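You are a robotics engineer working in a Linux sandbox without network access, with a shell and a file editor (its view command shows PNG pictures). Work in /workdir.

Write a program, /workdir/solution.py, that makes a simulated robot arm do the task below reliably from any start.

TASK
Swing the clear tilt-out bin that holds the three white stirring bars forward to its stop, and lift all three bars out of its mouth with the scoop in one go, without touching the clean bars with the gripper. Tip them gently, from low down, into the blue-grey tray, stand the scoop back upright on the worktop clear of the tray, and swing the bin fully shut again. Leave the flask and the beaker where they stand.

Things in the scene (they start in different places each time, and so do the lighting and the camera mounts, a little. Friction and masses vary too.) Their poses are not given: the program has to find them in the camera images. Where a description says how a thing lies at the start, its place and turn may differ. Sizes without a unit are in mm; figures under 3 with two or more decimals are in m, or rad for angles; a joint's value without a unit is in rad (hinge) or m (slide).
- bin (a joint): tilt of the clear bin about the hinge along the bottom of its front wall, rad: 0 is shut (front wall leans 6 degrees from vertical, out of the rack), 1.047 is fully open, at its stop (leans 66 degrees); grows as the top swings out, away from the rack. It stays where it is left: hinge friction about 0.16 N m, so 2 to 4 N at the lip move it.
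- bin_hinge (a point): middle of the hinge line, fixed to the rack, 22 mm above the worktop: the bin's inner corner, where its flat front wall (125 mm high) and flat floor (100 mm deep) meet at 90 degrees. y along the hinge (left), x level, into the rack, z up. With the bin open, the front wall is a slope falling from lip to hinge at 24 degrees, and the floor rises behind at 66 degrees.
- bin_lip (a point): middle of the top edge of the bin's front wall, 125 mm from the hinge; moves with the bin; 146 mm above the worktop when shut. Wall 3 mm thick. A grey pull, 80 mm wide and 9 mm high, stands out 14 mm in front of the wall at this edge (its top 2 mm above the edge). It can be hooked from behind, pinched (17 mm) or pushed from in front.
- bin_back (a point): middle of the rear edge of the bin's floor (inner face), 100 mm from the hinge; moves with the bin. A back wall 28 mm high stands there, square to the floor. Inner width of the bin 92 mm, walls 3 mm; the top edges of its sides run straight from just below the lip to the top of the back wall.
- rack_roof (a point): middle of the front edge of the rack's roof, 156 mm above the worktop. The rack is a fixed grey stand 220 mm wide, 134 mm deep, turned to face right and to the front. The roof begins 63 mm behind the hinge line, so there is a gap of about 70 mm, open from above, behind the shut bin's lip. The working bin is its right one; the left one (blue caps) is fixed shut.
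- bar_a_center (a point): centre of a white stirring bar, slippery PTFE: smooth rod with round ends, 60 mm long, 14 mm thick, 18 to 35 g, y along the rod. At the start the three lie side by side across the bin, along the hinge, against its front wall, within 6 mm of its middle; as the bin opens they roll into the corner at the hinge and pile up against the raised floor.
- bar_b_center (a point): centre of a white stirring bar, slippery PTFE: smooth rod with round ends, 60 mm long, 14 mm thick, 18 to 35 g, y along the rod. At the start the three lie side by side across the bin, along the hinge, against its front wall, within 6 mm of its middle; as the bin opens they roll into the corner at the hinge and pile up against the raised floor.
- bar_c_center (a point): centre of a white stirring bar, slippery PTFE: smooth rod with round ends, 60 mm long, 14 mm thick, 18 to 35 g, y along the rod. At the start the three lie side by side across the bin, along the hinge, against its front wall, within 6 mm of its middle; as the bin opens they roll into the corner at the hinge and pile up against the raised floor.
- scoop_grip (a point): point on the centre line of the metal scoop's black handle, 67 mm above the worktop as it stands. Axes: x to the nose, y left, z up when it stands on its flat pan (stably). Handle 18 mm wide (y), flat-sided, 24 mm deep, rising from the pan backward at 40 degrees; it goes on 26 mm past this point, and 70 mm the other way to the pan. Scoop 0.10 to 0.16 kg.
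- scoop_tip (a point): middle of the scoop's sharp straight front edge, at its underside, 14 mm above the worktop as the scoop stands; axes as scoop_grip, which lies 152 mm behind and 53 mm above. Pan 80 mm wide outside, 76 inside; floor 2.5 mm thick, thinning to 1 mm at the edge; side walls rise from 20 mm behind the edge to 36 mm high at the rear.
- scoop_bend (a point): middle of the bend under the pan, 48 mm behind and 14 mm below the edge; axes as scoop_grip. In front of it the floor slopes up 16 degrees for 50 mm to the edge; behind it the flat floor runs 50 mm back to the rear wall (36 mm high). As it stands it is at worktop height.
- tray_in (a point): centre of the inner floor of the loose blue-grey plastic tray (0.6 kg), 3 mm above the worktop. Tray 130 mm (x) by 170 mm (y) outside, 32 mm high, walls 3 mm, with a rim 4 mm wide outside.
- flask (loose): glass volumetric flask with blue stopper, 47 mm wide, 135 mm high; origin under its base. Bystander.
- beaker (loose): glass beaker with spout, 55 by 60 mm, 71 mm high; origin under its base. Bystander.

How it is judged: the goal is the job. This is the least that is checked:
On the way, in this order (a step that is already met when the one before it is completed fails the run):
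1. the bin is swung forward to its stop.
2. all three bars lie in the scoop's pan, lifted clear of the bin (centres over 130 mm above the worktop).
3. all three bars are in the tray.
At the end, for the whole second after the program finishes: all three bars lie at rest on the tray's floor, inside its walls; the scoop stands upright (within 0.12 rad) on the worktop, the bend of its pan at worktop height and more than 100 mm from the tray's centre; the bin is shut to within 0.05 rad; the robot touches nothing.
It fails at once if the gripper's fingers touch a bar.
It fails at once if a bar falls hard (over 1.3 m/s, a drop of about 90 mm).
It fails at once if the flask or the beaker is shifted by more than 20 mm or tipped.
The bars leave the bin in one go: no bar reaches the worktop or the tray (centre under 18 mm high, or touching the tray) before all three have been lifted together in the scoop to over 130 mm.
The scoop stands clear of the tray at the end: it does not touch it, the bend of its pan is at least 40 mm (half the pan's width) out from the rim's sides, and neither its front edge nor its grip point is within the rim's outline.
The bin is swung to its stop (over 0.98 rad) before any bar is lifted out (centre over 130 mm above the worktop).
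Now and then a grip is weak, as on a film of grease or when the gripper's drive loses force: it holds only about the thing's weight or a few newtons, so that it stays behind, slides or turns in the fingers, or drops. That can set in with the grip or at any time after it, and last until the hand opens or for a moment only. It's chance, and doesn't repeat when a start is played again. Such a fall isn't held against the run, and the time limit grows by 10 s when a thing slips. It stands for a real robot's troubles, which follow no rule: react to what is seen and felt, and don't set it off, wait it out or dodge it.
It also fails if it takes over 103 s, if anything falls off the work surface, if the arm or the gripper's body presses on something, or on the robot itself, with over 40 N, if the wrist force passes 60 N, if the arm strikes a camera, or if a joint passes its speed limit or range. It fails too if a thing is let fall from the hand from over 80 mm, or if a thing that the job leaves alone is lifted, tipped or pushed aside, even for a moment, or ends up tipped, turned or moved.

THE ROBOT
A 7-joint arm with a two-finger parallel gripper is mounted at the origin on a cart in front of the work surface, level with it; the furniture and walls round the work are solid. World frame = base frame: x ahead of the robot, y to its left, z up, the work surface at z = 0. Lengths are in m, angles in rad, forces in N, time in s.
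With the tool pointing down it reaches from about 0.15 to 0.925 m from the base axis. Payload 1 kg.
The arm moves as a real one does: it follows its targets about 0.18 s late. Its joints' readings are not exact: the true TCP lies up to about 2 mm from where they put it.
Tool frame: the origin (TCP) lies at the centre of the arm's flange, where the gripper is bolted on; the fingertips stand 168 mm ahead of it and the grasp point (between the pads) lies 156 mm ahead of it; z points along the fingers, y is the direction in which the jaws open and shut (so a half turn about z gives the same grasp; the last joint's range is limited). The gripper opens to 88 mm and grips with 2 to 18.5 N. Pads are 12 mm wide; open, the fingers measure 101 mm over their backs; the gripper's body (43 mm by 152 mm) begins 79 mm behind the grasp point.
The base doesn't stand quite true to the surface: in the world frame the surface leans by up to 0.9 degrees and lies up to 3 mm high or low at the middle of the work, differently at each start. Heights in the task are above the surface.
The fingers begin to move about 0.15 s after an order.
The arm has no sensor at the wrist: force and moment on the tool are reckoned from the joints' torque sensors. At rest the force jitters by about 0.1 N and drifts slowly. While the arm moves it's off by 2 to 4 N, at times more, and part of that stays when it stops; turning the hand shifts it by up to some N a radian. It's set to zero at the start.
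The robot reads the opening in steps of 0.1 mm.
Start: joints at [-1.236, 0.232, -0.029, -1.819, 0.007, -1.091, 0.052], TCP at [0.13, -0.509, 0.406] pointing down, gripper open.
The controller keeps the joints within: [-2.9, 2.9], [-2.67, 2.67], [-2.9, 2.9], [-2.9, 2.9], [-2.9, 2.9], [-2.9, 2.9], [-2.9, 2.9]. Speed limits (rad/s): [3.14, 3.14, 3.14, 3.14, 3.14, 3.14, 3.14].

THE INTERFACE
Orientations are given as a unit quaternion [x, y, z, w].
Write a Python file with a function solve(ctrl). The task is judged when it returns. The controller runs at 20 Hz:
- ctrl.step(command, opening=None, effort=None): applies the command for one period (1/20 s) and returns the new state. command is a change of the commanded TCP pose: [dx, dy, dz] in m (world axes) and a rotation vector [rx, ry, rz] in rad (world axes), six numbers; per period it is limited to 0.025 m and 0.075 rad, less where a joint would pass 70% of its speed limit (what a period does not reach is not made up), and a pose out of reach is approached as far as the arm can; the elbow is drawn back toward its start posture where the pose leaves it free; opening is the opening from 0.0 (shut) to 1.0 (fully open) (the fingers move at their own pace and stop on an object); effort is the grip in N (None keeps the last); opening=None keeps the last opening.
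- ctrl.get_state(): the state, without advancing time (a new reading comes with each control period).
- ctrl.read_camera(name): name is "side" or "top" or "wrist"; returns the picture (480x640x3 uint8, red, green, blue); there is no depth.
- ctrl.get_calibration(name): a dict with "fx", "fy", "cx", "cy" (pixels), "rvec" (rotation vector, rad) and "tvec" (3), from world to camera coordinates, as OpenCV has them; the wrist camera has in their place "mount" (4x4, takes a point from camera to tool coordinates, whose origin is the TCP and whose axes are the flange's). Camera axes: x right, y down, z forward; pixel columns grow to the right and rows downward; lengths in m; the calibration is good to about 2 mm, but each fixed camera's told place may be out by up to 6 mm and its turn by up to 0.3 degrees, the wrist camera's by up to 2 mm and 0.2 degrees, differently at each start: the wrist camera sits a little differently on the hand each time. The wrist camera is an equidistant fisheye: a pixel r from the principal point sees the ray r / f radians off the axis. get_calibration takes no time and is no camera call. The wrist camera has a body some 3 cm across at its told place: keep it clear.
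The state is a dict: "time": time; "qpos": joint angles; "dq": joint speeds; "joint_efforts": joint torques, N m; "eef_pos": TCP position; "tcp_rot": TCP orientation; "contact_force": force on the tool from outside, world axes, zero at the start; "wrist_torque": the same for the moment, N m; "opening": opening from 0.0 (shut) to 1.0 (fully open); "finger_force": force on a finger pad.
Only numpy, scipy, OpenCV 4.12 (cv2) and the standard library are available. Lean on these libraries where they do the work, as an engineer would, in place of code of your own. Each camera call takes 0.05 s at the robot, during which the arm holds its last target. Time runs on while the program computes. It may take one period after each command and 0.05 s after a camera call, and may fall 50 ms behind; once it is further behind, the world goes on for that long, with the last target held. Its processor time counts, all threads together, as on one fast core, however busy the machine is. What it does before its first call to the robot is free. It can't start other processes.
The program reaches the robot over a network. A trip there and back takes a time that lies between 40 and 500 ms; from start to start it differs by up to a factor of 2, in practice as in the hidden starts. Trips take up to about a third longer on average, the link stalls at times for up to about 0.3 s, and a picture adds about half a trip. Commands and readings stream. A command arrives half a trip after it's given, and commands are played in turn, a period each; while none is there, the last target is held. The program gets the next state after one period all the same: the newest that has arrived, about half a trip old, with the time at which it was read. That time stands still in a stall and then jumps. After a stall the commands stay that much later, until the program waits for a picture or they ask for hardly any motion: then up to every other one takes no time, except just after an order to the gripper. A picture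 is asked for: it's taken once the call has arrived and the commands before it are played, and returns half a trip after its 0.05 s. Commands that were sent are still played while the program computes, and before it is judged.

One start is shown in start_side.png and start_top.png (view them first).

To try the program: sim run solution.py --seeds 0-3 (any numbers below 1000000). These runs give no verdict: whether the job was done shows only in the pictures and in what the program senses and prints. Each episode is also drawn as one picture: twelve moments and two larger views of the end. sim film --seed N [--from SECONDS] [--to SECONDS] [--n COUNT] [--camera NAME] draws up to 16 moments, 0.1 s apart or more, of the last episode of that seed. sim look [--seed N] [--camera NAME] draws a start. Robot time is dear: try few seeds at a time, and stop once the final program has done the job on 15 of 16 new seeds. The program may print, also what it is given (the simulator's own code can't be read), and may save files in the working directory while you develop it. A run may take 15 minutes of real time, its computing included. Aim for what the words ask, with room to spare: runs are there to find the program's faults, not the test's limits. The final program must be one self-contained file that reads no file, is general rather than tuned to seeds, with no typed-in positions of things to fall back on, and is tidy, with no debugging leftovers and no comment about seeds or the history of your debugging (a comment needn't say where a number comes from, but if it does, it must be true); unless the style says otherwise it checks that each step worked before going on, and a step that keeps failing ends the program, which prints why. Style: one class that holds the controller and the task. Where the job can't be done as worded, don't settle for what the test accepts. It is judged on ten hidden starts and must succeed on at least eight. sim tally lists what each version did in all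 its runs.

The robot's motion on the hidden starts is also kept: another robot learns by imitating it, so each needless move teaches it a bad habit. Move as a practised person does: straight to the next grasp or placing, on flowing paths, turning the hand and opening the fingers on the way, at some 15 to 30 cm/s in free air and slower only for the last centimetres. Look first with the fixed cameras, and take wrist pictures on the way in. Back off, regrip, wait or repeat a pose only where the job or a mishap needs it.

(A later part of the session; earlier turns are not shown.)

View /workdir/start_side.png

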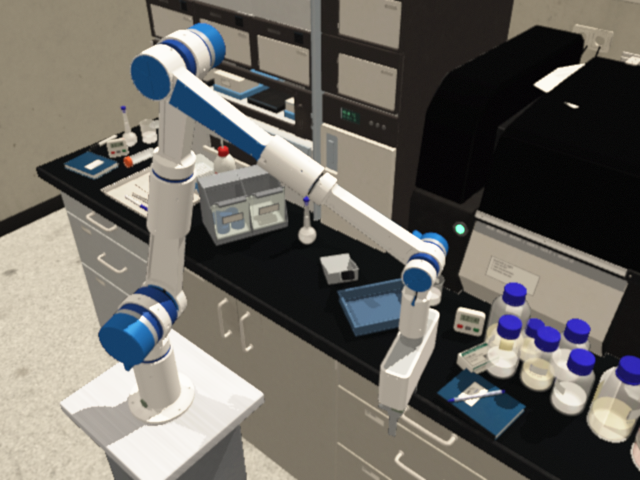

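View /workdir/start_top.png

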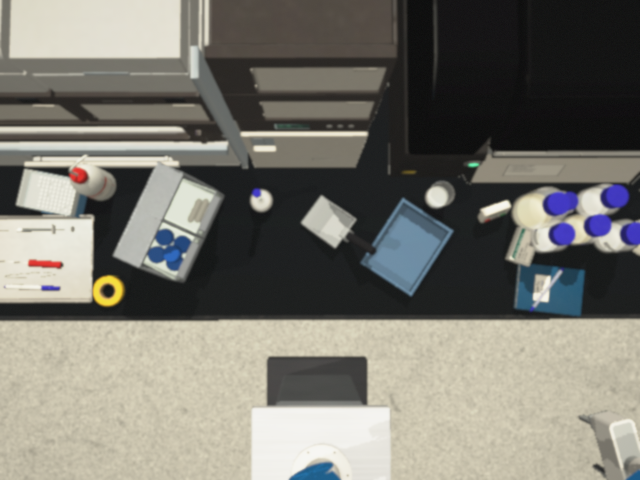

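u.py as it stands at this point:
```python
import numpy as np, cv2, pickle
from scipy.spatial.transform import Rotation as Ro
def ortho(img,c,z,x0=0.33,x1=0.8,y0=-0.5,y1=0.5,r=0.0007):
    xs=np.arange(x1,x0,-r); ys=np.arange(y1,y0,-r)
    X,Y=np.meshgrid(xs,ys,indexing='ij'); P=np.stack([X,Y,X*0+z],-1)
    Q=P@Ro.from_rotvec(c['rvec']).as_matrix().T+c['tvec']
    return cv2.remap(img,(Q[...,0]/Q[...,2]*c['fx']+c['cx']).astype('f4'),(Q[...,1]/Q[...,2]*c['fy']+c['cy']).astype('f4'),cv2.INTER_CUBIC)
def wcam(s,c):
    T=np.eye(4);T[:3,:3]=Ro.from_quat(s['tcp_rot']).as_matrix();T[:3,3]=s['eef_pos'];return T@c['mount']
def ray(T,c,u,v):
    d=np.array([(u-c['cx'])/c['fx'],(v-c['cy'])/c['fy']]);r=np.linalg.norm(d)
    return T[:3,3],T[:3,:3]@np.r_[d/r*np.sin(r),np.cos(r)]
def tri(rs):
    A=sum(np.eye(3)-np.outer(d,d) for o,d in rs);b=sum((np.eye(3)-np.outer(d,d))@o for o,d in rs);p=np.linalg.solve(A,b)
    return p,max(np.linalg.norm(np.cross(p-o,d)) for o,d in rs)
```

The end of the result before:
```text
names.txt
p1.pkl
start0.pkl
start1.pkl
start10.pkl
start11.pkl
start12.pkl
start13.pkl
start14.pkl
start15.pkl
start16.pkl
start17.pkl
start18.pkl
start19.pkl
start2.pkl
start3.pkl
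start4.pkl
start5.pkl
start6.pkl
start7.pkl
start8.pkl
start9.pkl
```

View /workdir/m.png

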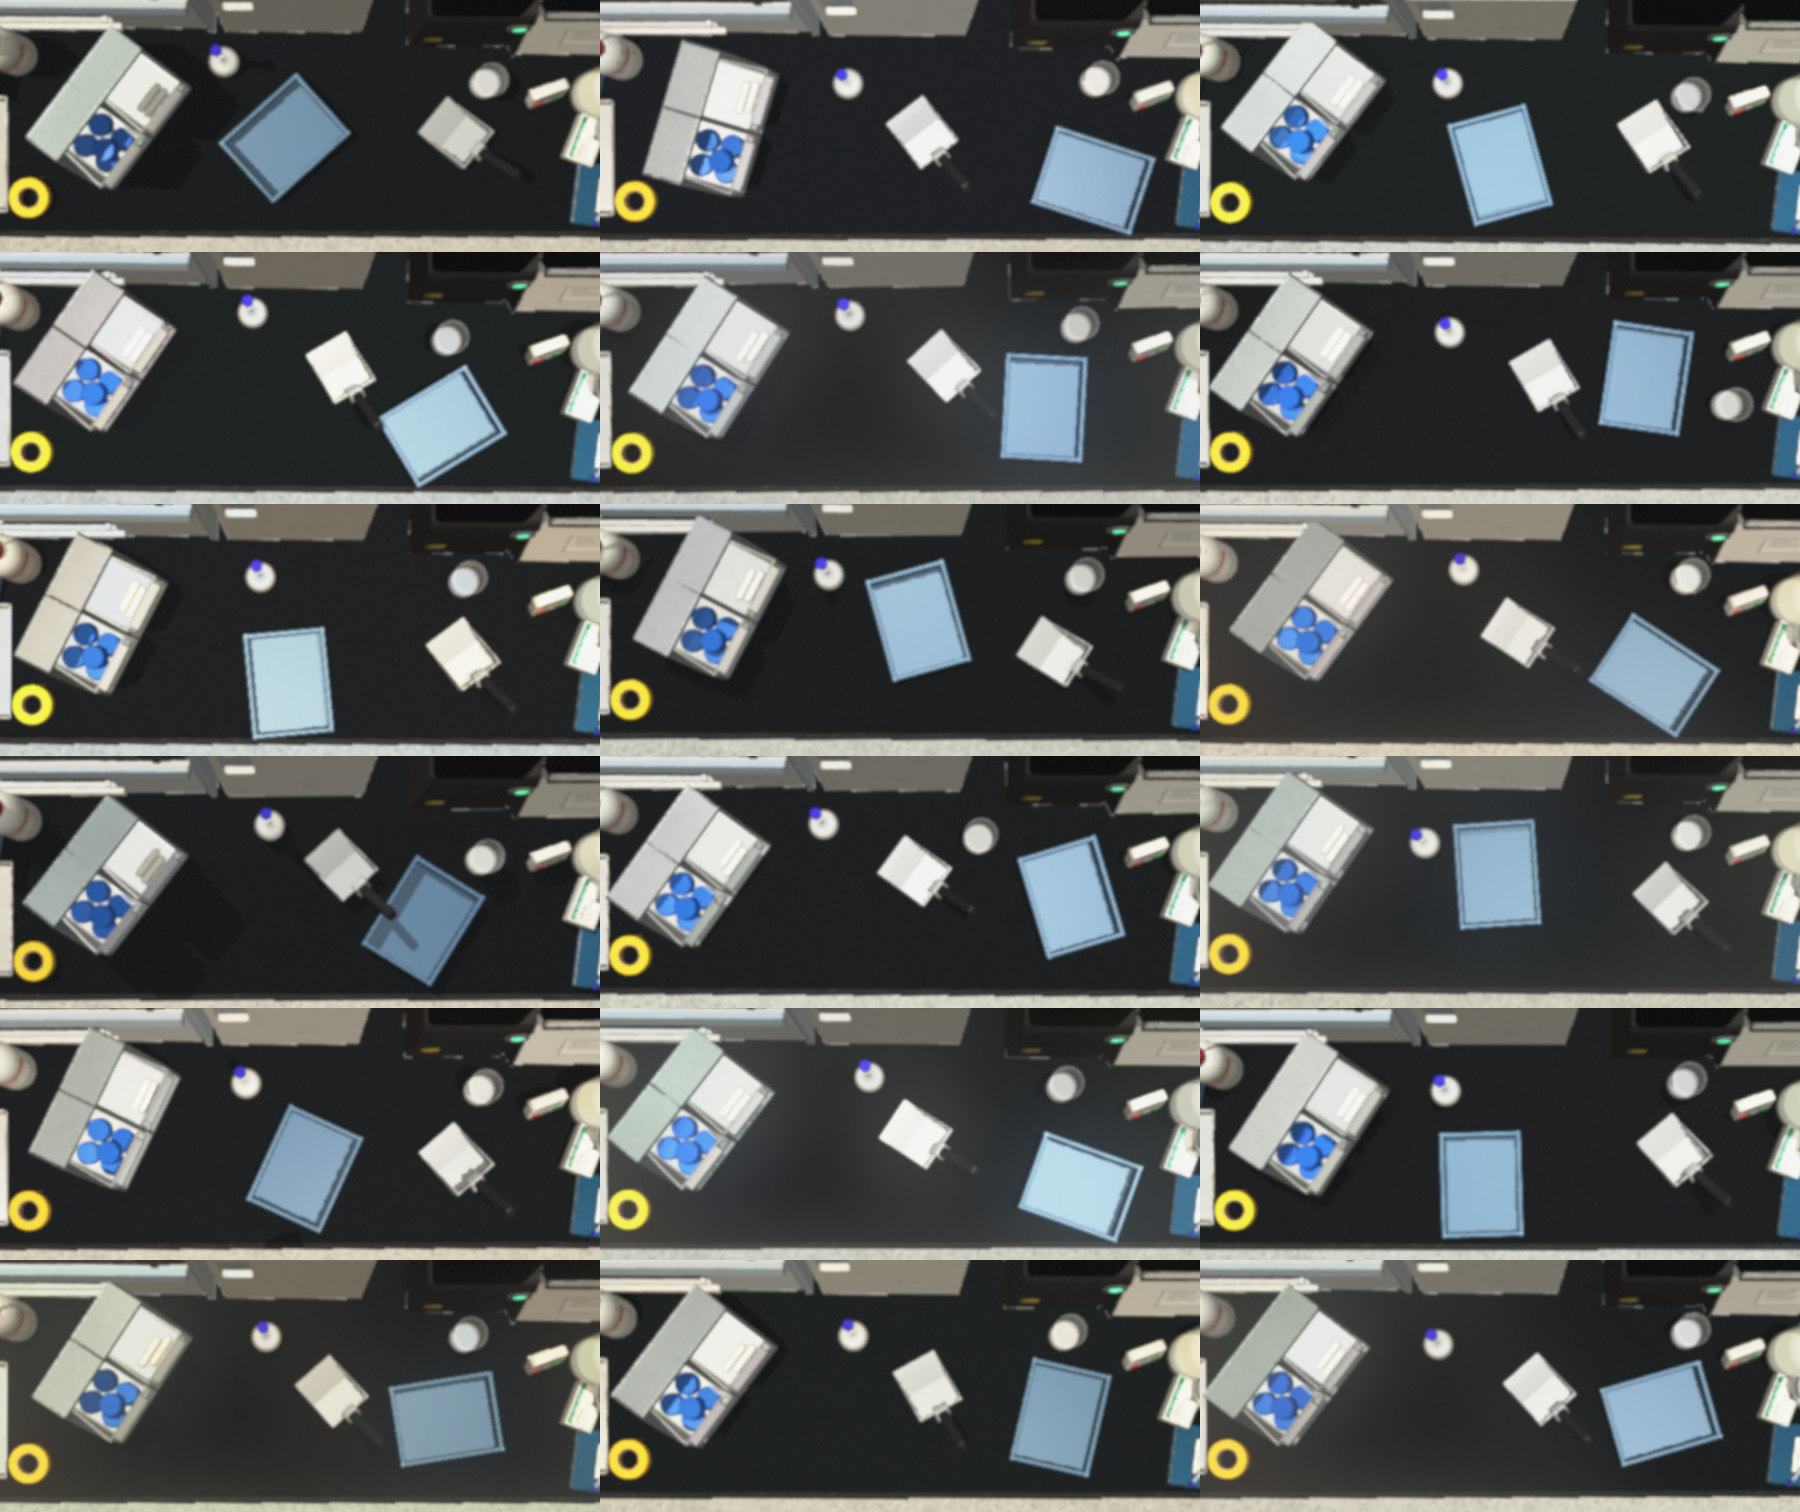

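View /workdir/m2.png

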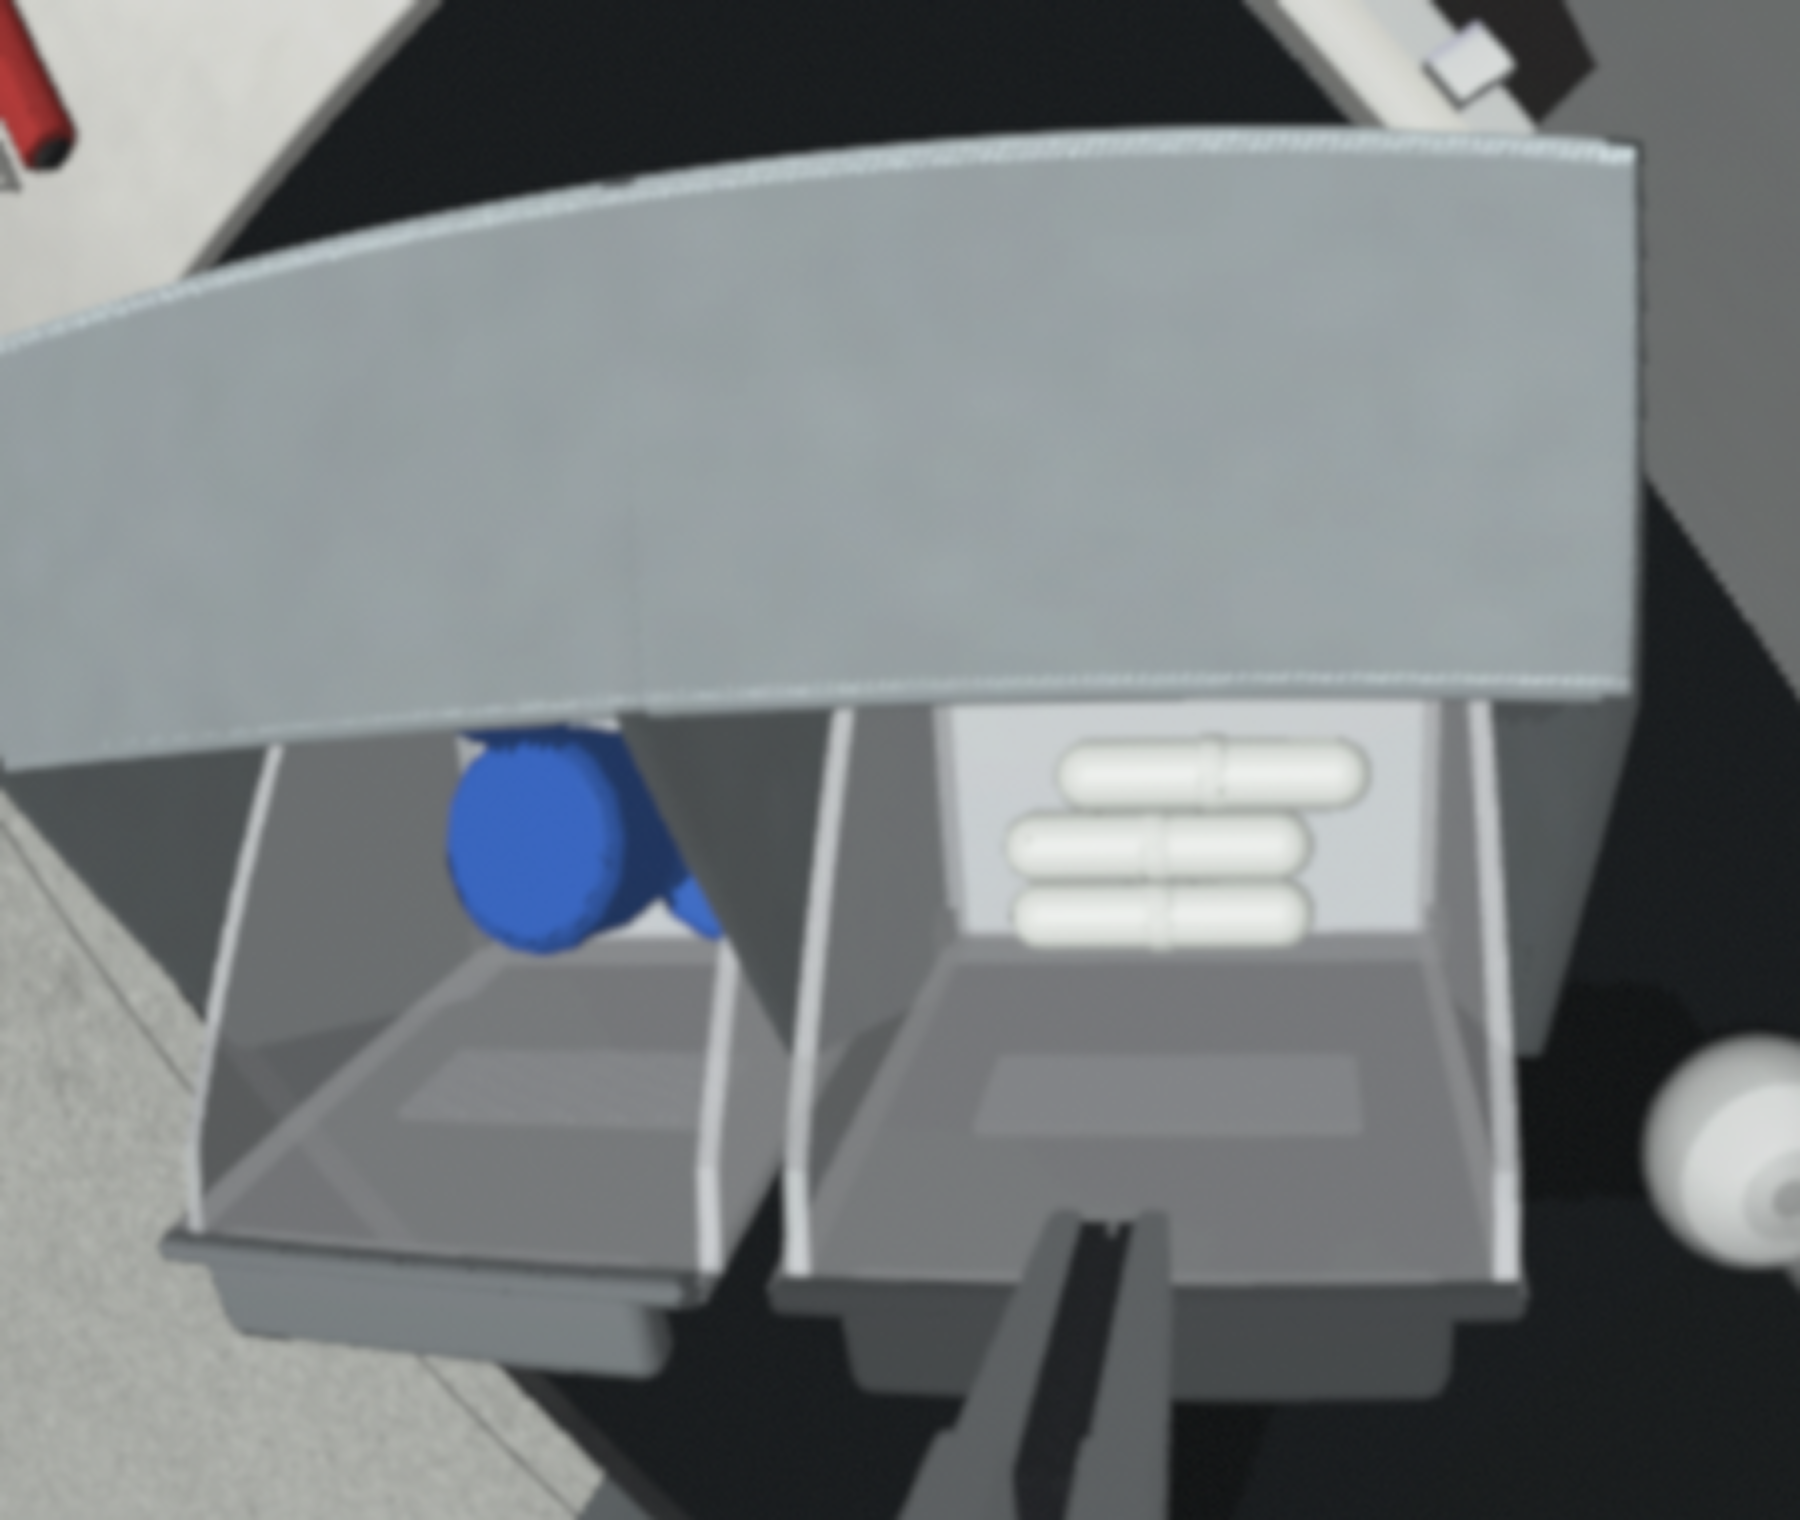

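```bash
cd /workdir; cat > t1.py <<'E'
from u import *
l,p,c=pickle.load(open('d/p1.pkl','rb'))
T=[wcam(x[1],c) for x in p]
def r(i,u,v,f=4,x0=0,y0=0):
    if i==5: v-=1040
    return ray(T[i],c,(u+.5)/f-.5+x0,(v+.5)/f-.5+y0)
pts=dict(
roofR={3:(1608,186),4:(1630,695)},roofL={3:(14,372),4:(4,772),5:(215,1052)},
rimR0={3:(1510,822),4:(1507,1278)},rimL0={3:(771,828),4:(798,1274)},
rimRk={4:(1506,1170),3:(1507,735)},rimLk={4:(796,1168),3:(773,738)},
stripR={3:(1532,845),4:(1528,1300),5:(1522,1325)},stripL={3:(738,852),4:(769,1297),5:(748,1338)},
pullR={3:(1452,960),4:(1450,1398),5:(1448,1436)},pullL={3:(822,961),4:(853,1392),5:(810,1455)},
floorR={3:(1422,645),4:(1423,931)},floorL={3:(955,650),4:(965,934)},
baseR={3:(1540,660),4:(1542,1055),5:(1460,1675)},
bar3={3:(1210,472),4:(1213,773)},bar1={3:(1157,616),4:(1160,914),5:(1160,1565)},
rim2L0={3:(160,853),4:(197,1228)},rim2R0={3:(682,846),4:(710,1272)},
labTR={3:(1358,762),4:(1363,1134),5:(1355,1484)},labTL={3:(960,767),4:(975,1135),5:(962,1492)},
)
P={k:tri([r(i,*q) for i,q in v.items()]) for k,v in pts.items()}
d=P['roofL'][0]-P['roofR'][0];yaw=np.arctan2(-d[0],d[1]);print(np.degrees(yaw))
R=Ro.from_euler('z',yaw).as_matrix()
mid=(P['rimR0'][0]+P['rimL0'][0])/2
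o=np.array([(R.T@P['roofR'][0])[0]-.063,(R.T@mid)[1],0]);print(R@o)
for k,(q,e) in P.items(): print(k,((R.T@q-o)*1000).round(1),round(e*1000,1))
def onplane(rr,ax,val):
    a=R.T@rr[0]-o;b=R.T@rr[1];return ((a+b*(val-a[ax])/b[ax])*1000).round(1)
print('roofback',onplane(r(4,1637,143),2,.156))
print('rimend',onplane(r(5,1418,1120),1,-.0475),onplane(r(5,962,1130),1,.0475))
print('floorback',onplane(r(5,1412,1185),1,-.046),onplane(r(5,988,1193),1,.046))
print('base',onplane(r(5,1460,1675),2,0),onplane(r(5,500,1706),2,0))
# scoop
def rs(i,u,v): return r(1,u,v,5,200,90) if i==1 else r(0,u-900,v,5,160,0)
sp=dict(tipL=((238,100),(1020,246)),tipR=((737,120),(1379,38)),rearL=((131,664),(1216,663)),rearR=((718,696),(1609,443)),brL=((336,616),(1334,540)),brR=((512,622),(1450,478)),hend=((325,1200),(1558,905)),heelR=((703,738),(1610,466)),wallL=((228,215),(1066,320)))
S={k:tri([rs(1,*v[0]),rs(0,*v[1])]) for k,v in sp.items()}
d=S['tipL'][0]-S['tipR'][0];yaw=np.arctan2(-d[0],d[1]);R2=Ro.from_euler('z',yaw).as_matrix();o2=(S['tipL'][0]+S['tipR'][0])/2;print(np.degrees(yaw),o2)
for k,(q,e) in S.items(): print(k,(R2.T@(q-o2)*1000).round(1),round(e*1000,1))
# finger tips
for u,v in((1050,1213),(1168,1213),(1112,1220)):
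  a,b=ray(c['mount'],c,(u+.5)/4-.5,(v+.5)/4-.5);print((a+b*(.168-a[2])/b[2])*1000)
E
python3 t1.py
```

```text
52.29674987881066
[0.58565315 0.24567026 0.        ]
roofR [ 63.  -54.6 162.1] 0.3
roofL [ 63.  163.5 162.5] 1.3
rimR0 [-12.4 -46.1 149.2] 0.3
rimL0 [-11.7  46.1 151. ] 0.2
rimRk [ -3.5 -47.5 135.1] 0.3
rimLk [ -1.9  49.  139. ] 0.4
stripR [-15.  -48.4 150.5] 0.7
stripL [-14.4  50.2 152.6] 0.3
pullR [-30.7 -39.  148.6] 1.0
pullL [-30.6  41.3 148.7] 0.8
floorR [  0.5 -45.9  26.2] 0.0
floorL [ 1.1 48.1 28.5] 0.7
baseR [-13.3 -62.8  40. ] 13.1
bar3 [35.1 -4.3 39.1] 0.2
bar1 [ 6.7  6.7 33.9] 0.4
rim2L0 [-11.5 151.  150.7] 0.1
rim2R0 [-14.7  61.  146.2] 0.1
labTR [-12.1 -29.5 101.6] 0.6
labTL [-12.1  31.9 102.1] 0.5
roofback [124.5 -56.9 156. ]
rimend [107.7 -47.5  56. ] [92.8 47.5 72.7]
floorback [ 93.4 -46.   49.6] [93.8 46.  49.8]
base [ -4.3 -56.8   0. ] [ -3.6 171.9   0. ]
44.697846158920825 [ 0.57068726 -0.01053783  0.01425692]
tipL [ 0.  41.8 -3.9] 0.6
tipR [  0.  -41.8   3.9] 0.7
rearL [-101.1   38.1   11.6] 0.8
rearR [-101.3  -46.5   39.5] 0.4
brL [-92.5   6.4  21.3] 0.0
brR [-94.4 -19.2  37.9] 0.3
hend [-171.5   -2.8   28.7] 0.3
heelR [-102.6  -45.4   16.4] 1.0
wallL [-15.1  43.2 -18.4] 0.3
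[  3.51100877  -5.09440636 168.        ]
[  3.70479617   8.15927453 168.        ]
[  2.75786651   1.86291852 168.        ]
```

```bash
cd /workdir; cat > vis.py <<'E'
import cv2
import numpy as np
from scipy import ndimage
from scipy.optimize import least_squares
from scipy.spatial.transform import Rotation

MM = 1e-3
DEG = np.pi / 180

# Rack and bin. The rack's frame lies in the hinge: x into the rack, y left, z up.
HINGE_Z = 22 * MM
LEAN = 6 * DEG
STOP = 1.047
TRAY_HALF = np.array([69, 89]) * MM
TRAY_TOP = 32 * MM
FLASK_TOP = 135 * MM


def pose(x=0., y=0., z=0., yaw=0., pitch=0., roll=0.):
    """4x4 pose; a positive pitch dips the x axis."""
    T = np.eye(4)
    T[:3, :3] = Rotation.from_euler("ZYX", [yaw, pitch, roll]).as_matrix()
    T[:3, 3] = x, y, z
    return T


def coords(T):
    """The six arguments of pose() that give T."""
    return np.r_[T[:3, 3], Rotation.from_matrix(T[:3, :3]).as_euler("ZYX")]


def apply(T, points):
    return np.asarray(points) @ T[:3, :3].T + T[:3, 3]


def wrap(angle):
    return (angle + np.pi) % (2 * np.pi) - np.pi


def edges(*lines, step=4.):
    """Sample straight edges (from, to; mm) that have their bright side on the left.

    Returns (n, 2, 3): each sample and a point a little further along its edge.
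    """
    out = []
    for a, b in lines:
        a, b = np.array(a, float), np.array(b, float)
        length = np.linalg.norm(b - a)
        n = max(2, round(length / step))
        at = a + np.outer((np.arange(n) + .5) / n, b - a)
        out.append(np.stack([at, at + (b - a) / length], 1))
    return np.concatenate(out) * MM


def mirrored(*lines):
    """The edges and their mirror images in y."""
    return list(lines) + [((b[0], -b[1], b[2]), (a[0], -a[1], a[2])) for a, b in lines]


def bin_frame(angle):
    """The bin in the rack's frame: x along its floor, z along its front wall."""
    return pose(pitch=-LEAN - angle)


class View:
    """A picture with its camera's pose in the world."""

    def __init__(self, image, calibration, tool=None):
        self.image = image
        self.focal = np.array([calibration["fx"], calibration["fy"]])
        self.centre = np.array([calibration["cx"], calibration["cy"]])
        self.tool = tool
        if tool is None:
            self.from_world = np.eye(4)
            self.from_world[:3, :3] = Rotation.from_rotvec(calibration["rvec"]).as_matrix()
            self.from_world[:3, 3] = calibration["tvec"]
        else:
            self.from_world = np.linalg.inv(tool @ calibration["mount"])
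        grey = cv2.GaussianBlur(image.astype(np.float32).mean(2), (0, 0), .7)
        self.gradient = np.dstack([cv2.Sobel(grey, -1, 1, 0), cv2.Sobel(grey, -1, 0, 1)]) / 8

    def project(self, points):
        p = apply(self.from_world, points)
        if self.tool is None:
            return p[..., :2] / p[..., 2:] * self.focal + self.centre
        r = np.hypot(p[..., :1], p[..., 1:2]) + 1e-12
        return p[..., :2] * (np.arctan2(r, p[..., 2:]) / r) * self.focal + self.centre

    def project_edges(self, samples):
        """Pixels of edge samples, and the unit normals toward their bright side."""
        px = self.project(samples)
        along = px[..., 1, :] - px[..., 0, :]
        normal = np.stack([along[..., 1], -along[..., 0]], -1)
        return px[..., 0, :], normal / (np.linalg.norm(normal, axis=-1, keepdims=True) + 1e-9)

    @staticmethod
    def sample(image, px):
        return cv2.remap(image, px.astype(np.float32), None, cv2.INTER_LINEAR)

    def search(self, samples, poses, blur=1.5):
        """Of many poses of an edge model, the index of the best and its score (0 to 1)."""
        poses = np.asarray(poses)
        world = samples.reshape(-1, 3) @ poses[:, :3, :3].transpose(0, 2, 1) + poses[:, None, :3, 3]
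        px, normal = self.project_edges(world.reshape(len(poses), -1, 2, 3))
        g = self.sample(cv2.GaussianBlur(self.gradient, (0, 0), blur), px)
        size = np.linalg.norm(g, axis=-1) + 1e-6
        score = (((g * normal).sum(-1) / size).clip(0) ** 6 * size / (size + 5)).mean(1)
        return score.argmax(), score.max()

    def match(self, samples, reach):
        """Look along each sample's normal for its edge: found?, where, and the normal."""
        px, normal = self.project_edges(samples)
        offsets = np.arange(-reach - .5, reach + .6, .5)
        g = self.sample(self.gradient, px[:, None] + offsets[:, None] * normal[:, None])
        rise = (g * normal[:, None]).sum(-1)
        peak = (rise[:, 1:-1] > rise[:, :-2]) & (rise[:, 1:-1] >= rise[:, 2:])
        peak &= (rise > np.maximum(2.5, .85 * np.linalg.norm(g, axis=-1)))[:, 1:-1]
        merit = peak * np.sqrt(rise[:, 1:-1].clip(0)) * np.exp(-(offsets[1:-1] / reach) ** 2)
        rows, k = np.arange(len(px)), merit.argmax(1) + 1
        before, at, after = rise[rows, k - 1], rise[rows, k], rise[rows, k + 1]
        shift = offsets[k] + .25 * (before - after) / np.minimum(before - 2 * at + after, -1e-6)
        return peak.any(1), px + shift[:, None] * normal, normal


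def fit(sightings, start, spread, reaches=(6, 3, 2), prior=None):
    """Fit parameters to pictures.

    sightings: (view, function from the parameters to edge samples in the world).
    spread: how far each parameter is expected to lie from the prior.
    Returns the parameters and, for each sighting, the share of its samples that lie on an edge.
    """
    x, spread = np.array(start, float), np.array(spread, float)
    prior = x.copy() if prior is None else np.array(prior)
    for reach in reaches:
        matches = [view.match(model(x), reach) for view, model in sightings]

        def misses(x):
            return [((view.project(model(x)[found, 0]) - px[found]) * normal[found]).sum(1)
                    for (view, model), (found, px, normal) in zip(sightings, matches)]

        def residuals(u):
            miss, soft = np.concatenate(misses(prior + u * spread)), reach / 4
            return np.r_[np.sign(miss) * soft * np.sqrt(np.log1p((miss / soft) ** 2)), u]

        x = prior + spread * least_squares(residuals, (x - prior) / spread, method="lm",
                                           ftol=1e-3, xtol=1e-3, diff_step=None).x
    return x, [(abs(m) < 1.2).sum() / len(found) for m, (found, _, _) in zip(misses(x), matches)]
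E
cat > t2.py <<'E'
from u import *; from vis import *
l,p,c=pickle.load(open('d/p1.pkl','rb'))
def V(im,s):
    T=np.eye(4);T[:3,:3]=Ro.from_quat(s['tcp_rot']).as_matrix();T[:3,3]=s['eef_pos'];return View(im,c,T)
vs=[V(*x) for x in p]
def draw(v,S,f=2):
    im=cv2.resize(v.image,None,fx=f,fy=f,interpolation=cv2.INTER_CUBIC)
    fo,px,n=v.match(S,2); q,_=v.project_edges(S)
    for a,b,k in zip(q,px,fo): cv2.circle(im,tuple(((a+.5)*f*16-8).astype(int)),20,(0,255,0) if k and np.linalg.norm(a-b)<1.2 else (255,0,0),-1,cv2.LINE_AA,4)
    return im
if __name__=='__main__':
  names='u0 u1 pitch roofx roofz roofR roofL pullv pully rimw'.split(); g0=[110,28,107,63,133,-55,165,-17,40,1.5]
  def model(x,i):
    u0,u1,pt,rx,rz,rR,rL,pv,py,w=x[6:]
    ua=lambda v:u0+(u1-u0)*(v-9)/92
    def rim(v0,v1): return edges(*mirrored(((v0,47.5-w,ua(v0)),(v1,47.5-w,ua(v1))),((v1,47.5+w,ua(v1)),(v0,47.5+w,ua(v0)))),step=1e9)
    r=np.concatenate([rim(v,v+6) for v in range(12,{2:96,3:84,4:60,5:96}[i],6)])
    b=[r,edges(((0,44,0),(0,-44,0)))]
    if i in(2,5): b+=[edges(((100,-44,0),(100,44,0)))]
    if i in(3,4): b+=[edges(((pv,36,125),(pv,-36,125)),*mirrored(((-6,py,125),(-15,py,125))))]
    B=apply(bin_frame(0),np.concatenate(b))
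    L=apply(pose(y=pt*MM)@bin_frame(0),r)
    Rr=edges(((rx,160,rz),(rx,-50,rz)),((66,rR,rz),(120,rR,rz)),((120,rL,rz),(66,rL,rz)))
    return apply(pose(*x[:6]),np.concatenate([B,L,Rr]))
  x,q=fit([(vs[i],lambda x,i=i:model(x,i)) for i in (2,3,4,5)],[.5857,.2457,.0275,52.3*DEG,0,0]+g0,[.005]*3+[.02,.01,.01]+[4]*10,(6,4,3,2,2))
  print(x[:3],x[3:6]/DEG,dict(zip(names,x[6:].round(2))),q)
  im=[draw(vs[i],model(x,i))[:760,:900] for i in (2,3,4,5)]
  cv2.imwrite('m.png',np.vstack([np.hstack(im[:2]),np.hstack(im[2:])])[...,::-1])
E
python3 t2.py
```

View /workdir/m.png

```text
[0.58431505 0.24735693 0.0300314 ] [52.20005417 -1.32493082  0.48606799] {'u0': np.float64(111.72), 'u1': np.float64(25.79), 'pitch': np.float64(108.23), 'roofx': np.float64(65.27), 'roofz': np.float64(129.36), 'roofR': np.float64(-55.94), 'roofL': np.float64(162.16), 'pullv': np.float64(-13.53), 'pully': np.float64(39.51), 'rimw': np.float64(1.89)} [np.float64(0.6580459770114943), np.float64(0.8322784810126582), np.float64(0.5515873015873016), np.float64(0.5287356321839081)]
```

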